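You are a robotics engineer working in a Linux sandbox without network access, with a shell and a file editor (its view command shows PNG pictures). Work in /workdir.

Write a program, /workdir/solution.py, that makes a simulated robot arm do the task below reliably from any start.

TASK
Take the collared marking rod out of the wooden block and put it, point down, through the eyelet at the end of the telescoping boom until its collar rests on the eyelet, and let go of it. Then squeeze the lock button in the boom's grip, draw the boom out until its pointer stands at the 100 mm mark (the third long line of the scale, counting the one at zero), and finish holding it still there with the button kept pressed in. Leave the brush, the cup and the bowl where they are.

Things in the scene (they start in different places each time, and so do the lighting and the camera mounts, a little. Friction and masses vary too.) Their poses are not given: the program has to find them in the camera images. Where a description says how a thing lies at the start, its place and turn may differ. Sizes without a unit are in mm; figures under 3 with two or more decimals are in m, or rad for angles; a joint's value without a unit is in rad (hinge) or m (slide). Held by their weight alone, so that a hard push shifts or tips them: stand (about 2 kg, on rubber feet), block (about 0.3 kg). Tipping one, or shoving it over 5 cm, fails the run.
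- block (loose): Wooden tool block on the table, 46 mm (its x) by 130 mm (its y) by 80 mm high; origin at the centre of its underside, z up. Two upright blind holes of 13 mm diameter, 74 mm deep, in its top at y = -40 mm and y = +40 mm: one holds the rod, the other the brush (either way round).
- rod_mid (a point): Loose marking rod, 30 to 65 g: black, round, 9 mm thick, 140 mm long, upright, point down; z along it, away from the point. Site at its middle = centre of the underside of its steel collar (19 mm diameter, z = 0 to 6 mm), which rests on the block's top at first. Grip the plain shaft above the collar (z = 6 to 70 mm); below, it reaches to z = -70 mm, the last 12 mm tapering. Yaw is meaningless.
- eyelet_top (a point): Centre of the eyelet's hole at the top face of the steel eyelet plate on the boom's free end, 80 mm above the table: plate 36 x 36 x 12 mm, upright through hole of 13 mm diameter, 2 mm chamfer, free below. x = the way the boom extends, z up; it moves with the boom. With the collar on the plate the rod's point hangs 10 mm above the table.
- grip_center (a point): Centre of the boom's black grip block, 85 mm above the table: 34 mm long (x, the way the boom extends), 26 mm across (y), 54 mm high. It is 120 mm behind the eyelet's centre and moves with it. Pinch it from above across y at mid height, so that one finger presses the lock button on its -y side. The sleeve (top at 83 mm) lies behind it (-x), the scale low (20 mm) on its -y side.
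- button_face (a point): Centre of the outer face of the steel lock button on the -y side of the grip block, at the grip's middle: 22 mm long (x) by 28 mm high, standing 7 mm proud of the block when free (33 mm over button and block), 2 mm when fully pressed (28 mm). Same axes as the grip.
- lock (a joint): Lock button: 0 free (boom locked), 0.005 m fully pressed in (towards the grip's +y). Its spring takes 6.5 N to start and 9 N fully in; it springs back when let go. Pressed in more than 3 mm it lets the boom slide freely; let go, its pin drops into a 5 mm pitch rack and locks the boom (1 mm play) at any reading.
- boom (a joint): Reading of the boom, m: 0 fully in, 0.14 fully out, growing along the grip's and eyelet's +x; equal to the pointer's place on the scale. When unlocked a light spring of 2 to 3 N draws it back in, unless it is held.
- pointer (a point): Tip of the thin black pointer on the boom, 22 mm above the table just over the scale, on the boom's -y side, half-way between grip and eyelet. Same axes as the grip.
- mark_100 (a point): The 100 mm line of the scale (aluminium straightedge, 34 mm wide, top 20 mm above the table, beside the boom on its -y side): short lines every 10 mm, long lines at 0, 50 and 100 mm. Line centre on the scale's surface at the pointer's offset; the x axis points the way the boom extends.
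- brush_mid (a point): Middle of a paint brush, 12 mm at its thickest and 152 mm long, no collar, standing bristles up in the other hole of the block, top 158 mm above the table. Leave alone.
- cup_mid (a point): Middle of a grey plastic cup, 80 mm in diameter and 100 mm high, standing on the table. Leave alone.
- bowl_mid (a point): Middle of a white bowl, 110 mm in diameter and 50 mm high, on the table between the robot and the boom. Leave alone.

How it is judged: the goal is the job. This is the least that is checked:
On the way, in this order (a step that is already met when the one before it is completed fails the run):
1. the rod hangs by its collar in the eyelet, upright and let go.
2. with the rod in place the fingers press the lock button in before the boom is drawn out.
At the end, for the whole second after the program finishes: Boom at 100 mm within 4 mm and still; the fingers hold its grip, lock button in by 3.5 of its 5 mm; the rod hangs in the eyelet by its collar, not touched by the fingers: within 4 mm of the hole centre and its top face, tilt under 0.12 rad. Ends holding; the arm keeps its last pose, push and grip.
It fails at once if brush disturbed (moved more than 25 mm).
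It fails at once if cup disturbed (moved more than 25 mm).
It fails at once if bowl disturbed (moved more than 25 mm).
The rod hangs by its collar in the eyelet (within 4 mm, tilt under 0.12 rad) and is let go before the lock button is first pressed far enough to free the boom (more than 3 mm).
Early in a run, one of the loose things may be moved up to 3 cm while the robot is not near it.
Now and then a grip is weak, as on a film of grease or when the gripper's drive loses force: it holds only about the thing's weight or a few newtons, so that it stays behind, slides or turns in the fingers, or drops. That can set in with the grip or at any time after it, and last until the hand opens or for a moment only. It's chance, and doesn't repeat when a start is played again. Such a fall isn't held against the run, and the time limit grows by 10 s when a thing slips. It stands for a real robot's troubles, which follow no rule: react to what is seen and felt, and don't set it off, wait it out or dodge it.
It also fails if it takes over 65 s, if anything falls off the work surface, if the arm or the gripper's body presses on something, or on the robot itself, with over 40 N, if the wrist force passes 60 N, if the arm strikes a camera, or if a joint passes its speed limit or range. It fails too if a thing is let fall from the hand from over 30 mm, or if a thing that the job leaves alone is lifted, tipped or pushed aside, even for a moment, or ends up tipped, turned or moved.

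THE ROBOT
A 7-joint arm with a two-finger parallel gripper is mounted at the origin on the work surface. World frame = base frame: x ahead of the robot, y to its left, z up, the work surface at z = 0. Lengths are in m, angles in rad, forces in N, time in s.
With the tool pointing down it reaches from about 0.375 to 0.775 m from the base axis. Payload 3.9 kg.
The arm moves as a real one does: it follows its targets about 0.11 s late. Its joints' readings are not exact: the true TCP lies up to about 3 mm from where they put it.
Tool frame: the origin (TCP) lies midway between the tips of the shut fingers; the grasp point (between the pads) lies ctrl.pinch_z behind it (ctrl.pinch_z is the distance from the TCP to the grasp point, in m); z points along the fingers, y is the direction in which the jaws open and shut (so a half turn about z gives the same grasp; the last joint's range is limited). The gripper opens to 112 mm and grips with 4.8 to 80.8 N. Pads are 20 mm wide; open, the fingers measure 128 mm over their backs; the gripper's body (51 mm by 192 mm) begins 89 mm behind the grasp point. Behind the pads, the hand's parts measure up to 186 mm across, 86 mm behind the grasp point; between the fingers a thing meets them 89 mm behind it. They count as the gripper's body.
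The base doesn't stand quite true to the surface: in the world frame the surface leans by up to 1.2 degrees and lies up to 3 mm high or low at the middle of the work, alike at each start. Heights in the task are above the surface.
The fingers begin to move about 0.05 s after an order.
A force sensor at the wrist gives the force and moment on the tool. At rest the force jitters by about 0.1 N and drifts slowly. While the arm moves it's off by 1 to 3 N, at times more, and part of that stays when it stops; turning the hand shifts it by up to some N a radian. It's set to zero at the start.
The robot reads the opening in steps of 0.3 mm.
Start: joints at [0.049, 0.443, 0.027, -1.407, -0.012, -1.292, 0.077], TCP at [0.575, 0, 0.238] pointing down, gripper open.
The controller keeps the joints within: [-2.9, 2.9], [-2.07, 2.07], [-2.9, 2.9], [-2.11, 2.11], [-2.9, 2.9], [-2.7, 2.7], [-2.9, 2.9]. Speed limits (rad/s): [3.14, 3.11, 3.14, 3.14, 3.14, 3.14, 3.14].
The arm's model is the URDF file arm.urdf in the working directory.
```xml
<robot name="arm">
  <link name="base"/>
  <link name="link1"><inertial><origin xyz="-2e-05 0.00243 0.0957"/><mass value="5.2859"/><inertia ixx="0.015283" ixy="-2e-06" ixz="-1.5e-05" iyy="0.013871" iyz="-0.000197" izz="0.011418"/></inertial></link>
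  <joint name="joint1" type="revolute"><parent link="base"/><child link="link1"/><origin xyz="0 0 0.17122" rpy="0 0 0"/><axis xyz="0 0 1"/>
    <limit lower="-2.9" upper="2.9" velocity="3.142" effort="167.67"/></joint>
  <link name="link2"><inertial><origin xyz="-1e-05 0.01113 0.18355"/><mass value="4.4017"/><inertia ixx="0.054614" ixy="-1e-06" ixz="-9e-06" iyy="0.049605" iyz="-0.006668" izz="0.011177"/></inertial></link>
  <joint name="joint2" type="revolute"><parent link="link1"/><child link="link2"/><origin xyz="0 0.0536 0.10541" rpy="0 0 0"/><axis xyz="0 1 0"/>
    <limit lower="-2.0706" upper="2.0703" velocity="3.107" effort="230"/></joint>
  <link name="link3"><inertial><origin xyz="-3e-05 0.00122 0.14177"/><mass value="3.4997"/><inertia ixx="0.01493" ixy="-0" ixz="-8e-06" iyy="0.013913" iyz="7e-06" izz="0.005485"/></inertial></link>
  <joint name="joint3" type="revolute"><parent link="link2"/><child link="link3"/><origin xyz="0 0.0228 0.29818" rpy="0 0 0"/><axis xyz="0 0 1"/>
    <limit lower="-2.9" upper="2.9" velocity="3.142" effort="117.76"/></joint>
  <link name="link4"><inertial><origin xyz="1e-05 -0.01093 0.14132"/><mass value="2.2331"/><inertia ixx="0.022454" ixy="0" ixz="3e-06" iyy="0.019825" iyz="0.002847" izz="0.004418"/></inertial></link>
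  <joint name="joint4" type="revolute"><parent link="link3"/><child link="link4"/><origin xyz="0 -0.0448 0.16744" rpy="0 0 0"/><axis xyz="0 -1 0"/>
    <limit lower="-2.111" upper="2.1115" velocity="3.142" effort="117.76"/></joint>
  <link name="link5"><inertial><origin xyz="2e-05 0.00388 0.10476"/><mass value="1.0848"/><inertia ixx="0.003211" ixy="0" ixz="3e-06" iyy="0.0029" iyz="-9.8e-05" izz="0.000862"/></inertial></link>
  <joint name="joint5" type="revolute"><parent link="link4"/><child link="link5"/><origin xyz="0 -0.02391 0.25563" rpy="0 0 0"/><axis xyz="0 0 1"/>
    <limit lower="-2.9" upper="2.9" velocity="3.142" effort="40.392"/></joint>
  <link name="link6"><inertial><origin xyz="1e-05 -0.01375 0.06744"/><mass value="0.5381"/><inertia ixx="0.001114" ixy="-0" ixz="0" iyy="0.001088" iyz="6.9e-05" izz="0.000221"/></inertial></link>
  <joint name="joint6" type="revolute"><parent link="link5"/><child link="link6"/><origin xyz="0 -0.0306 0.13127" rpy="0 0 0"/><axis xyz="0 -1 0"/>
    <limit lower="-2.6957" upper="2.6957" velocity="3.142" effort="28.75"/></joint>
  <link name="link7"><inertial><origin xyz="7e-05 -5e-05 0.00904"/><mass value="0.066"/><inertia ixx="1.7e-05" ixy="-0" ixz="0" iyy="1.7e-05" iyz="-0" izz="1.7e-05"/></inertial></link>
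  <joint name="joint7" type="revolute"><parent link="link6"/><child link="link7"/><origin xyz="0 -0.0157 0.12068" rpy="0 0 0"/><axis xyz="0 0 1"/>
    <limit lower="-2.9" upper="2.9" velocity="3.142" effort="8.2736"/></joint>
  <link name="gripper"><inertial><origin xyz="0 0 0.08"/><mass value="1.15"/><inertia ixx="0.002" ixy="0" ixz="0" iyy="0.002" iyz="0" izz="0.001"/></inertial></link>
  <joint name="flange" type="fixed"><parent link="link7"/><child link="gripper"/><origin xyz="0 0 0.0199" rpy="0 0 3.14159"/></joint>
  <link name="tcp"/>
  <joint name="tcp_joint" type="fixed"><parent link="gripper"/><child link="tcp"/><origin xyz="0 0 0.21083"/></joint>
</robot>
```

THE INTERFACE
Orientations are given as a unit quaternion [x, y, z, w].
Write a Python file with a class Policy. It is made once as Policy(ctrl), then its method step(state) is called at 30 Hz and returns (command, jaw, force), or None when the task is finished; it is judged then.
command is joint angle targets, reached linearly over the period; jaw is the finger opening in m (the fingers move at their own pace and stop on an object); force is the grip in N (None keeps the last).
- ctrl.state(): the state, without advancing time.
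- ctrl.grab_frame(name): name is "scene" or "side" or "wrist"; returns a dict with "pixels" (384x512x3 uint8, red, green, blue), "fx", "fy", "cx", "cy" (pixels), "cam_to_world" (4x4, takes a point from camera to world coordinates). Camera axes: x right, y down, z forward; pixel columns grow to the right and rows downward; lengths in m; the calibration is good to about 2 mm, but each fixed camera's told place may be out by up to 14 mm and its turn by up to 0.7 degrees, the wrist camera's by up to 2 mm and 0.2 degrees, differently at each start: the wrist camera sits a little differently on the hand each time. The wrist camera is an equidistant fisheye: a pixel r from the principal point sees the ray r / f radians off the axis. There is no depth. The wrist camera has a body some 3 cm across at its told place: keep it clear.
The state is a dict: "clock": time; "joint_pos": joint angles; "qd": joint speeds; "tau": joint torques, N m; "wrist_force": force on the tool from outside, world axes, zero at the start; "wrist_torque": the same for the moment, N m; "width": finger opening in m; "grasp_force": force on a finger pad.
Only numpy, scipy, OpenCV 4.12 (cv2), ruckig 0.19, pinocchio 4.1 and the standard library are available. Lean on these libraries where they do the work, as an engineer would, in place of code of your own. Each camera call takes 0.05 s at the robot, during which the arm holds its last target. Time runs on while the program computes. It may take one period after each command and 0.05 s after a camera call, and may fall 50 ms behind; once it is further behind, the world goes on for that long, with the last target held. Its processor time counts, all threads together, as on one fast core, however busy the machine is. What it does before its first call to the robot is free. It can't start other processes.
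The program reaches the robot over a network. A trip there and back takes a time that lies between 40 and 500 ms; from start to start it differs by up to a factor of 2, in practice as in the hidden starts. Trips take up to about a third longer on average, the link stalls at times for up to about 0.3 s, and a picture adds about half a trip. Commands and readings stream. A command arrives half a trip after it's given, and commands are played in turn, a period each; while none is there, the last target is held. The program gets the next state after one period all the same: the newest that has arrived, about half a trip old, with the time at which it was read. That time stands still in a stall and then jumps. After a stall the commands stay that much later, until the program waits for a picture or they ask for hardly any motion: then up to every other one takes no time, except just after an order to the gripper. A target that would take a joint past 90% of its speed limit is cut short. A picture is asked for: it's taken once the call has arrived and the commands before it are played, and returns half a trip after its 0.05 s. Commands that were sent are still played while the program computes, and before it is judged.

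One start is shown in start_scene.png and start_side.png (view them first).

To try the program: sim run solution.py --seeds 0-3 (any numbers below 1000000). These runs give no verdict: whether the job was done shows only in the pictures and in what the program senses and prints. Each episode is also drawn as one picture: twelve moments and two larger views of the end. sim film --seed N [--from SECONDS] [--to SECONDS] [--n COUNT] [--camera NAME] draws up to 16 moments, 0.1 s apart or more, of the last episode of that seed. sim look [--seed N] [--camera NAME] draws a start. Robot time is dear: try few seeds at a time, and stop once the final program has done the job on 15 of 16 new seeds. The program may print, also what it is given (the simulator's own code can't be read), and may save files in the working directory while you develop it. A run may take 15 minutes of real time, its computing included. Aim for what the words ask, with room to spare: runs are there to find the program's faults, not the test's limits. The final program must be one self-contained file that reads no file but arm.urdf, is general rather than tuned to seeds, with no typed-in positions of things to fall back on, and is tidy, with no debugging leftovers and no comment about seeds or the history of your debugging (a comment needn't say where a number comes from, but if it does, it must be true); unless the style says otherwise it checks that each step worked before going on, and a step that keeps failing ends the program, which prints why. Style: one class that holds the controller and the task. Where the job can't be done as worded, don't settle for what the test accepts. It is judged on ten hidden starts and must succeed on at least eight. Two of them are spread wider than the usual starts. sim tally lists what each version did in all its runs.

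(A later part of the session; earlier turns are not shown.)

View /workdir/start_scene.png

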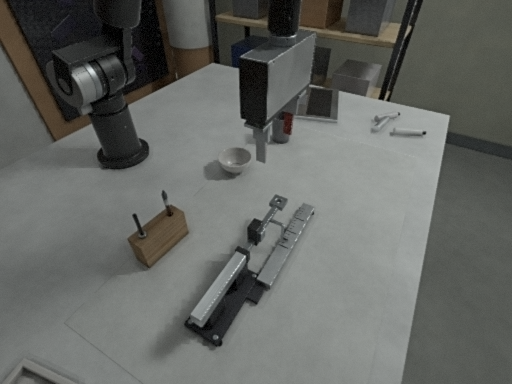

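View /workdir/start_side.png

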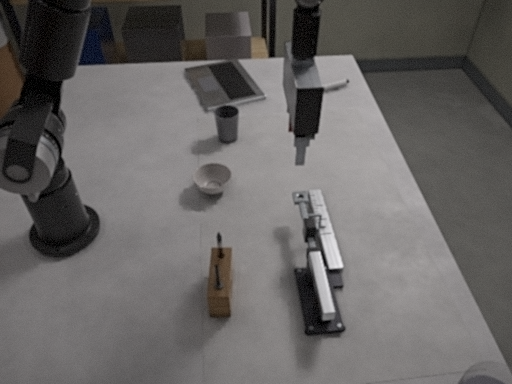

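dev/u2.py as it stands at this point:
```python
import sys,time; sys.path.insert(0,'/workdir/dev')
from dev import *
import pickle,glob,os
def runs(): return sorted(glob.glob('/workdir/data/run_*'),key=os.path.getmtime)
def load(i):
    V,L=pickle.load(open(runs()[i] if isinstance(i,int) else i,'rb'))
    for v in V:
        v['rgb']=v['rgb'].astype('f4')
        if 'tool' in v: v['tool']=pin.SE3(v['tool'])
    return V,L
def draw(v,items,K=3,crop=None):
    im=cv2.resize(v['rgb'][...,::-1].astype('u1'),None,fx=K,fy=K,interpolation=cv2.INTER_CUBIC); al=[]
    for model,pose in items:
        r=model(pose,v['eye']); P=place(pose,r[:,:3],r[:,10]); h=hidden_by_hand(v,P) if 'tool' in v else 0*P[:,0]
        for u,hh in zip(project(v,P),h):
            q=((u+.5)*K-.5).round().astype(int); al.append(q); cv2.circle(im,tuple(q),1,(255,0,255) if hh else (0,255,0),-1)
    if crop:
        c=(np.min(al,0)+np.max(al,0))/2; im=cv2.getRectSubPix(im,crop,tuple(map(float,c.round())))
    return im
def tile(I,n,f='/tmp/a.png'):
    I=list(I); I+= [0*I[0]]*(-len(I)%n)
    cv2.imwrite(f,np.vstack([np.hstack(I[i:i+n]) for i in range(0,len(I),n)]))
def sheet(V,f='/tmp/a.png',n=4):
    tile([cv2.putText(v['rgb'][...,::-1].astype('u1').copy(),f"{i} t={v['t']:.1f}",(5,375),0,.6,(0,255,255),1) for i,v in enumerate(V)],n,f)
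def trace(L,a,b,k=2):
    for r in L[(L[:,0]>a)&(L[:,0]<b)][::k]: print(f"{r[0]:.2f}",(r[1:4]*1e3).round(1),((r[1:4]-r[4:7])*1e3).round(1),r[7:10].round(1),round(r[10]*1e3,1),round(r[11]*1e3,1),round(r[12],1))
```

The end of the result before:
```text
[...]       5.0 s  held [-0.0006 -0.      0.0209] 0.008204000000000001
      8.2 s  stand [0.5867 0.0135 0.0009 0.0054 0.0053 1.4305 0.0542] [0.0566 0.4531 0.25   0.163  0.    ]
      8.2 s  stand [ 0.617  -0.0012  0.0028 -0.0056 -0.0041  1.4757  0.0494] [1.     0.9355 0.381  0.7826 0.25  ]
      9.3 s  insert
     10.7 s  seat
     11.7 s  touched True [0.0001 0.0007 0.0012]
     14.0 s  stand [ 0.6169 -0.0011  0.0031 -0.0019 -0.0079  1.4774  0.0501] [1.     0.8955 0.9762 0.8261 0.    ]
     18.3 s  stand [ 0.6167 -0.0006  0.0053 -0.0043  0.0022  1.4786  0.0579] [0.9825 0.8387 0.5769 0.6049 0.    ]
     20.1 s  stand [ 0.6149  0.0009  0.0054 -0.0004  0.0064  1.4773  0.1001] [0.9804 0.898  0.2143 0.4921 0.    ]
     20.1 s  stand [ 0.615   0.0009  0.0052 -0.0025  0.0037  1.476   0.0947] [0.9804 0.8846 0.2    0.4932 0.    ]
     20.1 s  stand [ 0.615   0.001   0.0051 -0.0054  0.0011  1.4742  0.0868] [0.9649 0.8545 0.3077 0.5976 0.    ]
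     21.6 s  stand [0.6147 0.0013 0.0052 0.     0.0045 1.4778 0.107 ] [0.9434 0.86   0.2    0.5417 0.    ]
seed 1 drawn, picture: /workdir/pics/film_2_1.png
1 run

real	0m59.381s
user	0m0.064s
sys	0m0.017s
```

```bash
cd /workdir/dev; python -c "
from u2 import *
V,L=load(-1); sheet(V); trace(L,3.8,6,3); print(); trace(L,9.3,12.6,3); print(); trace(L,15,23,3)
"
```

View /tmp/a.png

View /workdir/pics/film_2_1.png

```text
3.83 [ 414.4 -183.7  164.6] [ 0.7  0.4 24.5] [ 0.4  0.4 -0.2] 40.1 40.0 0.0
3.93 [ 414.1 -183.3  150.3] [ 0.1  0.9 22.1] [-1.6  0.7 -2.4] 40.1 40.0 0.0
4.03 [ 414.2 -183.2  138.9] [ 0.1  1.2 22.7] [-1.4  1.1 -0.5] 40.1 40.0 0.0
4.13 [ 414.5 -183.1  125.8] [ 0.2  1.5 20.3] [0.4 1.  0.3] 40.1 40.0 0.0
4.22 [ 414.7 -183.   115. ] [ 0.3  1.7 13.9] [ 0.6 -0.1 -0.9] 40.1 40.0 0.0
4.33 [ 414.4 -183.1  104.5] [0.  1.6 3.7] [-0.1  0.2  0.1] 40.1 40.0 0.0
4.43 [ 414.3 -183.5  100.8] [-0.1  1.2  0. ] [ 0.1  0.4 -0.2] 40.1 40.0 0.0
4.53 [ 414.6 -183.9  100.6] [ 0.2  0.8 -0.1] [ 0.2  0.6 -0.1] 40.1 0.0 0.0
4.62 [ 414.6 -184.   100.7] [ 0.2  0.7 -0.1] [ 0.3  0.4 -0. ] 35.7 0.0 0.0
4.73 [ 414.6 -184.1  100.7] [ 0.2  0.6 -0.1] [ 0.1  0.4 -0. ] 23.4 0.0 0.0
4.83 [ 414.6 -184.2  100.7] [ 0.2  0.5 -0.1] [0.1 0.6 0.1] 11.1 0.0 0.0
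4.93 [ 414.6 -184.2  100.7] [ 0.2  0.5 -0.1] [-0.   0.7 -0.3] 8.2 0.0 25.0
5.15 [ 414.6 -184.3  100.7] [ 0.2  0.4 -0.4] [ 0.1  0.5 -0.2] 8.2 0.0 25.0
5.25 [ 414.6 -184.3  100.7] [ 0.2  0.4 -4.9] [-0.1  0.5 -0.5] 8.2 0.0 25.0
5.36 [ 414.6 -184.3  100.7] [  0.2   0.4 -17.9] [ 0.3  0.6 -0.5] 8.2 0.0 25.0
5.46 [ 411.3 -183.3  104. ] [ -3.1   1.4 -33.6] [-0.2  0.5 -2.4] 8.2 0.0 25.0
5.55 [ 411.3 -183.6  117. ] [ -3.1   1.1 -40.6] [ 1.5  0.2 -0.3] 8.2 0.0 25.0
5.66 [ 412.1 -184.3  138.1] [ -2.3   0.4 -39.5] [ 1.   0.4 -1. ] 8.2 0.0 25.0
5.76 [ 412.5 -184.8  158.5] [ -1.9  -0.1 -38.8] [-0.6  1.5 -1.1] 8.2 0.0 25.0
5.86 [ 412.6 -185.2  177.5] [ -1.7  -0.5 -35.2] [ 0.5  0.3 -0.3] 8.2 0.0 25.0
5.96 [ 412.8 -185.3  196. ] [ -1.6  -0.6 -23.8] [-1.   0.5 -1.1] 8.2 0.0 25.0

9.43 [627.  108.3 184.3] [-0.2 -0.5 -0.6] [-0.1  0.9 -0.6] 8.2 0.0 25.0
9.53 [627.  108.3 184.3] [-0.2 -0.5  3.5] [-0.   0.5 -0.5] 8.2 0.0 25.0
9.62 [627.  108.3 184.3] [-0.2 -0.5 10.4] [ 0.1  0.7 -0.2] 8.2 0.0 25.0
9.72 [628.7 108.8 183. ] [ 1.5 -0.  16.1] [0.9 0.2 0.4] 8.2 0.0 25.0
9.82 [628.4 108.9 176.1] [ 1.3  0.1 16.2] [0.8 0.7 0.7] 8.2 0.0 25.0
9.93 [627.7 109.2 167.5] [ 0.5  0.3 14.6] [-0.2  0.7 -0.7] 8.2 0.0 25.0
10.03 [627.3 109.  159.5] [ 0.2  0.2 13.5] [ 0.4 -0.3 -0.3] 8.2 0.0 25.0
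10.12 [627.2 109.1 152. ] [ 0.1  0.2 13. ] [ 0.7 -0.3  0.7] 8.2 0.0 25.0
10.22 [627.2 109.1 144.8] [ 0.   0.3 12.8] [ 0.6 -0.7  0.6] 8.2 0.0 25.0
10.32 [627.2 109.2 137.7] [ 0.   0.4 12.8] [ 1.1 -1.5  0.5] 8.2 0.0 25.0
10.43 [627.2 109.2 130.7] [ 0.   0.4 12.7] [ 0.2 -1.1  0.6] 8.2 0.0 25.0
10.52 [627.2 109.3 124.2] [ 0.   0.4 12. ] [ 0.8 -2.4 -0.1] 8.2 0.0 25.0
10.62 [627.2 109.3 117.3] [-0.   0.4  6.2] [ 1.4 -1.7 -0.5] 8.2 0.0 25.0
10.72 [627.  109.2 111.9] [-0.2  0.4  1. ] [ 0.6 -2.1 -0.5] 8.2 0.0 25.0
10.82 [627.  109.3 110.8] [-0.1  0.4  1.1] [ 0.6 -1.9  0.4] 8.2 0.0 25.0
10.92 [627.2 109.3 110.6] [-0.   0.5  2.1] [ 0.6 -2.   0.6] 8.2 0.0 25.0
11.03 [627.2 109.4 109.9] [0.1 0.5 2.6] [ 0.1 -2.2  0.8] 8.2 0.0 25.0
11.12 [627.2 109.4 108.4] [0.  0.6 2.3] [ 0.6 -1.9  0.3] 8.2 0.0 25.0
11.22 [627.2 109.4 107.1] [0.  0.6 2.1] [ 0.5 -1.9  0.5] 8.2 0.0 25.0
11.32 [627.2 109.5 105.8] [0.  0.6 2.1] [ 0.7 -1.8  0.5] 8.2 0.0 25.0
11.43 [627.2 109.5 104.7] [0.  0.7 2.1] [ 0.1 -2.1  4. ] 8.2 0.0 25.0
11.52 [627.3 109.5 104.5] [0.1 0.4 1.2] [-1.9 -2.1 10.1] 8.2 0.0 25.0
11.62 [627.2 109.5 104.4] [ 0.1  0.  -0.2] [-2.9 -1.8 14. ] 8.2 0.0 25.0
11.85 [627.2 109.5 104.4] [ 0.1  0.  -0.2] [-2.8 -1.8 14.3] 8.2 40.0 25.0
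11.94 [627.2 109.7 104.2] [ 0.   0.2 -0.4] [ 0.7  0.5 -0.1] 9.7 40.0 0.0
12.05 [627.1 109.9 104.1] [-0.1  0.4 -0.5] [ 0.5  0.4 -0.2] 20.8 40.0 0.0
12.14 [627.1 110.1 104.1] [-0.1  0.6 -0.5] [0.2 0.6 0.1] 31.9 40.0 0.0
12.25 [627.1 110.2 104.1] [-0.1  0.7 -0.5] [0.4 0.6 0.1] 39.3 40.0 0.0
12.35 [627.  110.2 104.1] [-0.1  0.7 -3. ] [ 0.5  0.5 -0. ] 39.8 40.0 0.0
12.45 [627.1 109.7 104.2] [ -0.1   0.2 -12.9] [0.3 0.3 0.4] 39.8 40.0 0.0
12.55 [625.2 109.  104.5] [ -2.   -0.5 -29.8] [0.4 0.7 0.2] 40.1 40.0 0.0

15.03 [619.1 -11.2 126.7] [ 0.5 -0.2 19.1] [ 0.4 -0.7  0.8] 56.0 56.0 0.0
15.13 [618.8 -11.3 116.4] [ 0.1 -0.2 18.7] [-0.1 -0.   0.2] 56.0 56.0 0.0
15.22 [618.5 -11.3 106.6] [-0.2 -0.2 18.9] [ 0.   0.5 -0.9] 56.0 56.0 0.0
15.33 [618.6 -11.3  95.5] [-0.3 -0.2 16.2] [ 0.3  0.1 -0.4] 56.0 56.0 0.0
15.43 [618.6 -11.3  86.5] [-0.2 -0.1  9.8] [ 0.4 -0.5  1.2] 56.0 56.0 0.0
15.53 [618.3 -11.2  78.3] [-0.5 -0.1  1.6] [-0.2  1.  -0.6] 56.0 56.0 0.0
15.62 [618.3 -11.3  76. ] [-0.5 -0.1 -0.6] [-0.1  0.5 -0.7] 56.0 36.0 0.0
15.88 [618.7 -11.3  76. ] [-0.2 -0.1 -0.6] [ 0.1  0.5 -0.1] 56.0 36.0 0.0
15.97 [618.7 -11.3  76. ] [-0.2 -0.1 -0.6] [ 0.1  0.6 -0. ] 47.5 36.0 0.0
16.07 [618.7 -11.3  76. ] [-0.2 -0.2 -0.6] [ 0.1  0.6 -0.1] 37.8 36.0 0.0
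16.18 [618.7 -11.3  76. ] [-0.2 -0.2 -0.6] [-0.   0.4 -0. ] 36.3 35.7 0.0
16.27 [618.7 -11.3  76. ] [-0.2 -0.2 -0.6] [0.  0.5 0. ] 36.0 34.6 0.0
16.38 [618.7 -11.3  76. ] [-0.2 -0.2 -0.6] [-0.   0.5  0.3] 35.2 33.6 0.0
16.48 [618.9 -11.4  76.1] [ 0.6 -0.3 -0.6] [ 1.4  1.5 -0.8] 34.3 32.5 0.7
16.57 [619.4 -11.4  76.1] [ 1.5 -0.4 -0.6] [ 2.8  1.  -2. ] 33.1 31.5 1.5
16.68 [619.1 -11.4  76. ] [ 1.8 -0.4 -0.7] [0.2 2.6 9.4] 32.2 30.4 8.5
16.77 [618.7 -11.4  75.9] [ 1.9 -0.4 -0.7] [-2.2  4.3 16.2] 31.4 29.4 11.8
16.87 [618.1 -11.4  75.9] [ 1.7 -0.5 -0.8] [1.4 1.9 9.7] 30.5 28.3 7.5
16.98 [617.3 -12.9  75.8] [ 1.  -2.  -0.8] [ 0.6 -1.3 12. ] 29.0 18.0 7.9
17.07 [616.7 -13.1  75.8] [ 0.4 -2.2 -0.8] [-1.1 -1.1 13.9] 27.8 18.0 30.0
17.18 [616.7 -13.1  75.8] [ 0.4 -2.2 -0.8] [ 0.3 -1.2 11.4] 27.8 18.0 30.0
17.27 [616.7 -13.1  75.8] [ 0.4 -2.2 -0.8] [ 0.4 -1.2 11.6] 27.8 18.0 30.0
17.38 [616.7 -13.1  75.8] [ 0.4 -2.2 -0.8] [ 0.1 -1.2 11.5] 27.8 18.0 30.0
17.48 [616.7 -13.1  75.8] [ 0.3 -2.2 -0.8] [ 0.1 -1.  11.7] 27.8 18.0 30.0
17.57 [616.7 -13.1  75.8] [ 0.4 -2.2 -0.8] [ 0.3 -1.3 11.8] 27.8 18.0 30.0
17.68 [616.7 -13.1  75.8] [ 0.3 -2.2 -0.8] [-0.  -1.3 11.7] 27.8 18.0 30.0
17.77 [616.7 -13.1  75.8] [ 0.3 -2.2 -0.8] [ 0.3 -1.2 11.7] 27.8 18.0 30.0
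17.88 [616.7 -13.1  75.8] [ 0.3 -2.2 -0.8] [ 0.1 -1.5 11.5] 27.8 18.0 30.0
17.98 [616.7 -13.1  75.8] [ 0.4 -2.2 -0.8] [ 0.2 -1.3 11.8] 27.8 18.0 30.0
18.07 [616.7 -13.1  75.8] [ 0.4 -2.2 -0.8] [ 0.4 -1.1 11.9] 27.8 18.0 30.0
18.18 [616.7 -13.1  75.8] [ 0.4 -2.2 -0.8] [ 0.2 -1.4 11.6] 27.8 18.0 30.0
18.27 [616.7 -13.1  75.8] [ 0.3 -2.2 -0.8] [ 0.4 -1.3 11.6] 27.8 18.0 30.0
18.49 [616.7 -13.1  75.8] [ 0.3 -2.3 -0.8] [ 0.2 -1.1 11.8] 27.8 18.0 30.0
18.60 [616.7 -13.1  75.8] [ 0.2 -3.6 -0.8] [ 0.1 -1.1 11.7] 27.8 18.0 30.0
18.70 [616.7 -13.1  75.8] [-0.1 -7.2 -0.8] [ 0.4 -1.3 11.7] 27.8 18.0 30.0
18.80 [616.7 -12.9  75.8] [ -0.6 -12.5  -0.8] [ 0.5 -2.8 11. ] 27.8 18.0 30.0
18.89 [617.  -10.3  75.9] [ -1.  -15.8  -0.7] [ 2.  -3.3  9.4] 27.8 18.0 30.0
19.00 [617.4  -4.5  75.9] [ -1.1 -16.   -0.7] [ 4.3 -2.6  5.3] 27.8 18.0 30.0
19.10 [617.8   1.4  75.9] [ -1.3 -16.   -0.7] [ 6.7 -2.6  2.6] 27.8 18.0 30.0
19.19 [618.    6.5  76. ] [ -1.5 -16.8  -0.6] [ 4.8 -3.5 -2.8] 27.8 18.0 30.0
19.30 [618.2  12.9  76.1] [ -1.9 -15.2  -0.5] [ 4.3 -3.2 -8.7] 27.8 18.0 30.0
19.39 [618.2  18.3  76.1] [ -1.9 -10.6  -0.4] [  3.2  -3.8 -10. ] 27.8 18.0 30.0
19.50 [618.6  24.   76.2] [-0.8 -1.  -0.3] [ 1.2 -1.5 -9.3] 27.8 18.0 30.0
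19.60 [618.8  25.4  76.2] [ 0.2  6.2 -0. ] [ 0.4 -1.8 -8.7] 27.8 18.0 30.0
19.70 [618.8  24.7  76.2] [0.6 7.9 0. ] [-1.8 -1.  -7.3] 27.8 18.0 30.0
19.80 [618.4  20.6  76.1] [0.3 3.8 0. ] [-5.6 -1.4 -2.2] 27.8 18.0 30.0
19.90 [618.2  17.9  76.1] [-0.   1.1 -0. ] [-7.8 -0.7  1.3] 27.8 18.0 30.0
19.99 [618.1  17.5  76.1] [-0.1  0.7 -0. ] [-8.1 -0.5  2.5] 27.8 18.0 30.0
20.10 [618.1  17.5  76.1] [-0.   0.7 -0. ] [-8.1 -0.4  2.3] 27.8 18.0 30.0
20.67 [618.1  17.5  76.1] [-0.1  0.1 -0. ] [-8.  -0.3  2.3] 27.8 18.0 30.0
20.76 [618.1  17.5  76.1] [-0.4 -2.6 -0. ] [-8.2 -0.4  2.8] 27.8 18.0 30.0
20.87 [618.1  17.5  76.1] [-0.7 -6.7 -0. ] [-8.  -0.6  2.7] 27.8 18.0 30.0
20.97 [618.1  17.9  76.1] [ -1.1 -10.   -0. ] [-6.  -2.3  0.7] 27.8 18.0 30.0
21.07 [618.3  20.7  76.1] [-1.1 -8.9 -0. ] [ 0.4 -2.9 -4.2] 27.8 18.0 30.0
21.17 [618.6  24.3  76.1] [-0.8 -5.6  0. ] [ 3.9 -2.5 -7.7] 27.8 18.0 30.0
21.26 [618.6  26.5  76.2] [-0.8 -3.4  0. ] [ 2.6 -2.1 -9.5] 27.8 18.0 30.0
21.37 [618.6  27.4  76.2] [-0.8 -2.5  0.1] [  2.4  -2.5 -10.4] 27.8 18.0 30.0
21.46 [618.6  27.7  76.2] [-0.8 -2.2  0.1] [  1.4  -2.3 -10.9] 27.8 18.0 30.0
21.57 [618.8  28.8  76.2] [-0.7 -1.1  0.1] [  0.8  -2.7 -10.4] 27.8 18.0 30.0
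```

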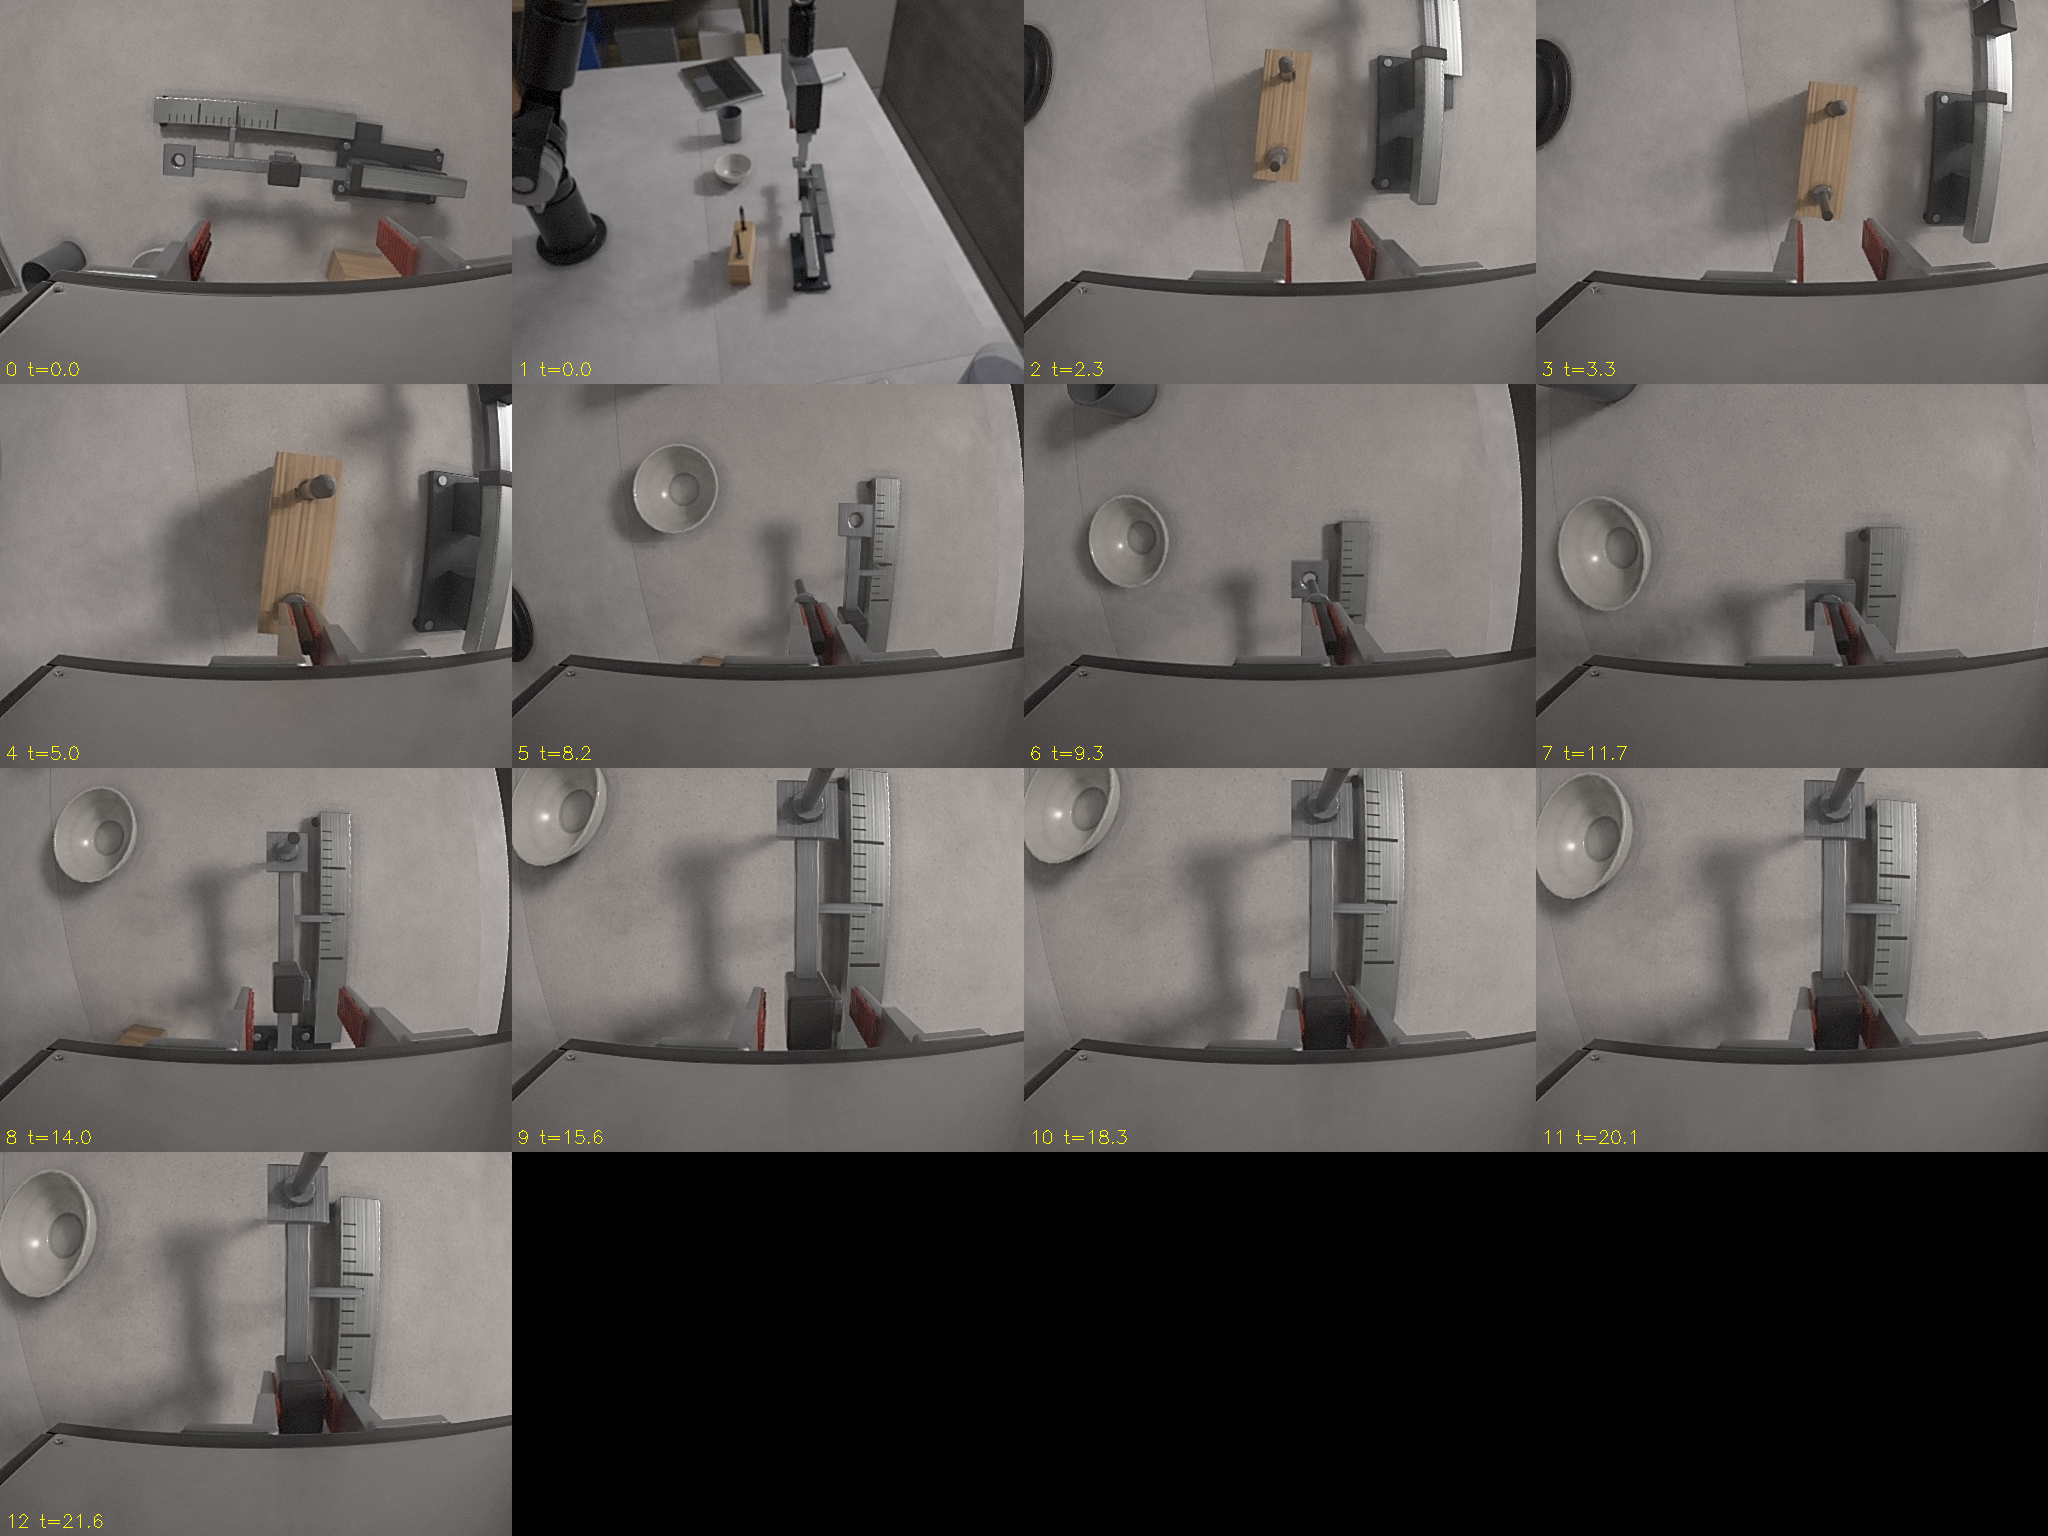

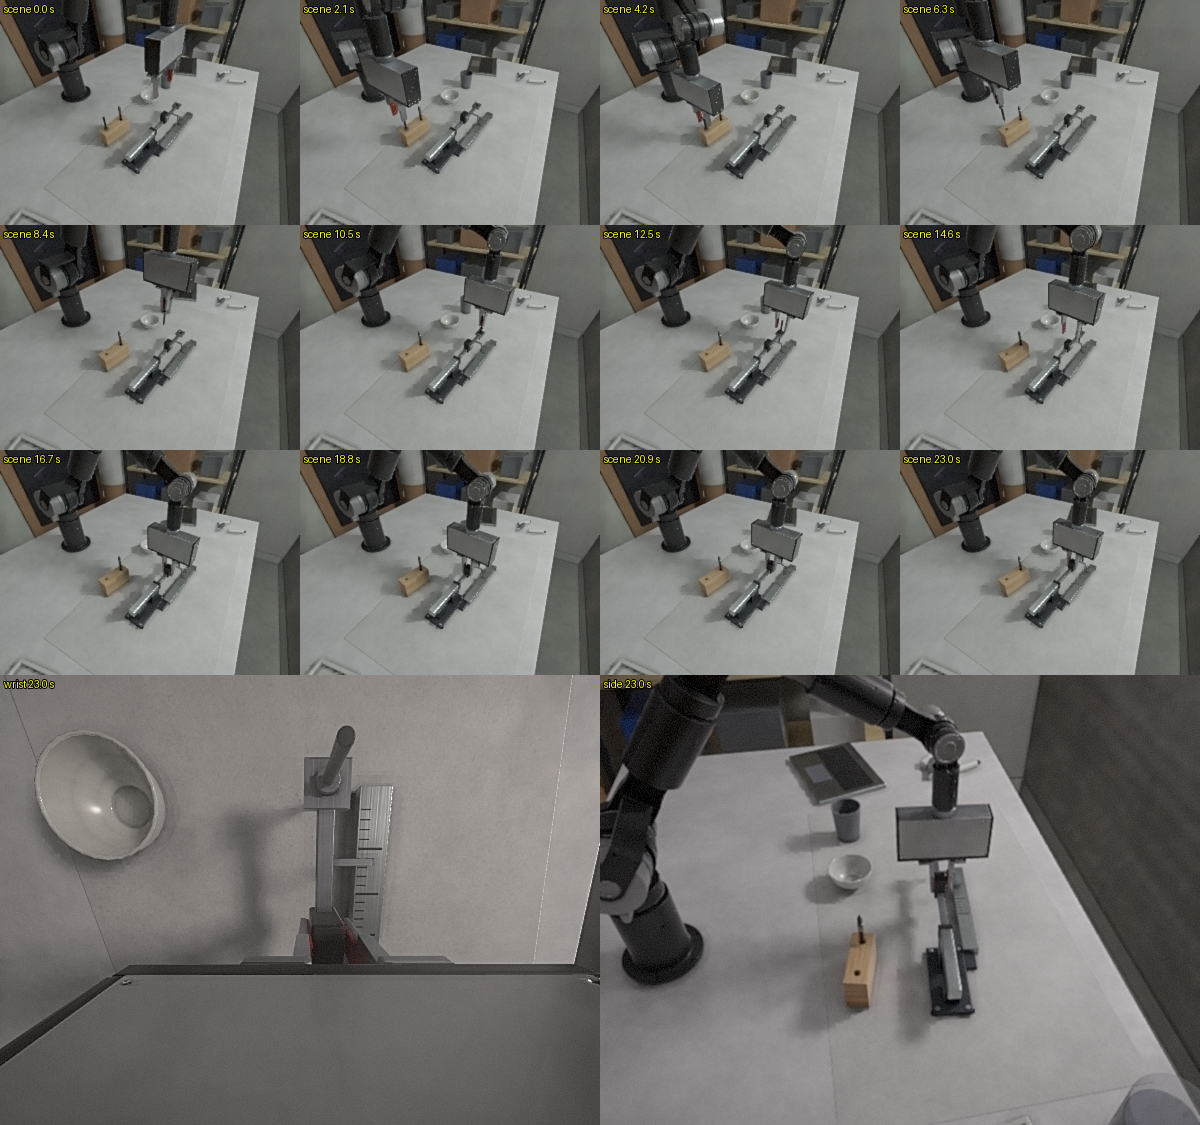

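```bash
cd /workdir/dev; python -c "
from u2 import *
V,L=load(-1); I=[]
for i,b in ((8,.05),(9,.05),(11,.079)):
    v=V[i]; p=V[9]['stand'].copy(); p[6]=b
    p,q=fit(v,brightness(v),stand_model,p,np.array([0.01, 0.01, 0.004, 0.008, 0.008, 0.05, 0.01])); print(p,q)
    I.append(draw(v,[(stand_model,p)],4)[:1130,950:1550])
tile(I,3)
tile([cv2.resize(V[i]['rgb'][170:285,255:345,::-1].astype('u1'),None,fx=5,fy=5,interpolation=cv2.INTER_CUBIC) for i in (4,5,6,7)],4,'/tmp/b.png')
"
```

View /tmp/a.png

View /tmp/b.png

```text
[ 0.6169 -0.0011  0.0029 -0.0002 -0.0083  1.4777  0.0502] [1.     0.8955 1.     0.8152 0.    ]
[ 0.6165 -0.0003  0.0052 -0.0121 -0.0024  1.4709  0.0489] [1.     0.8594 0.7727 0.7174 0.    ]
[ 0.615   0.0011  0.0051 -0.0074 -0.001   1.4722  0.0768] [1.     0.8704 0.5294 0.6739 0.    ]
```

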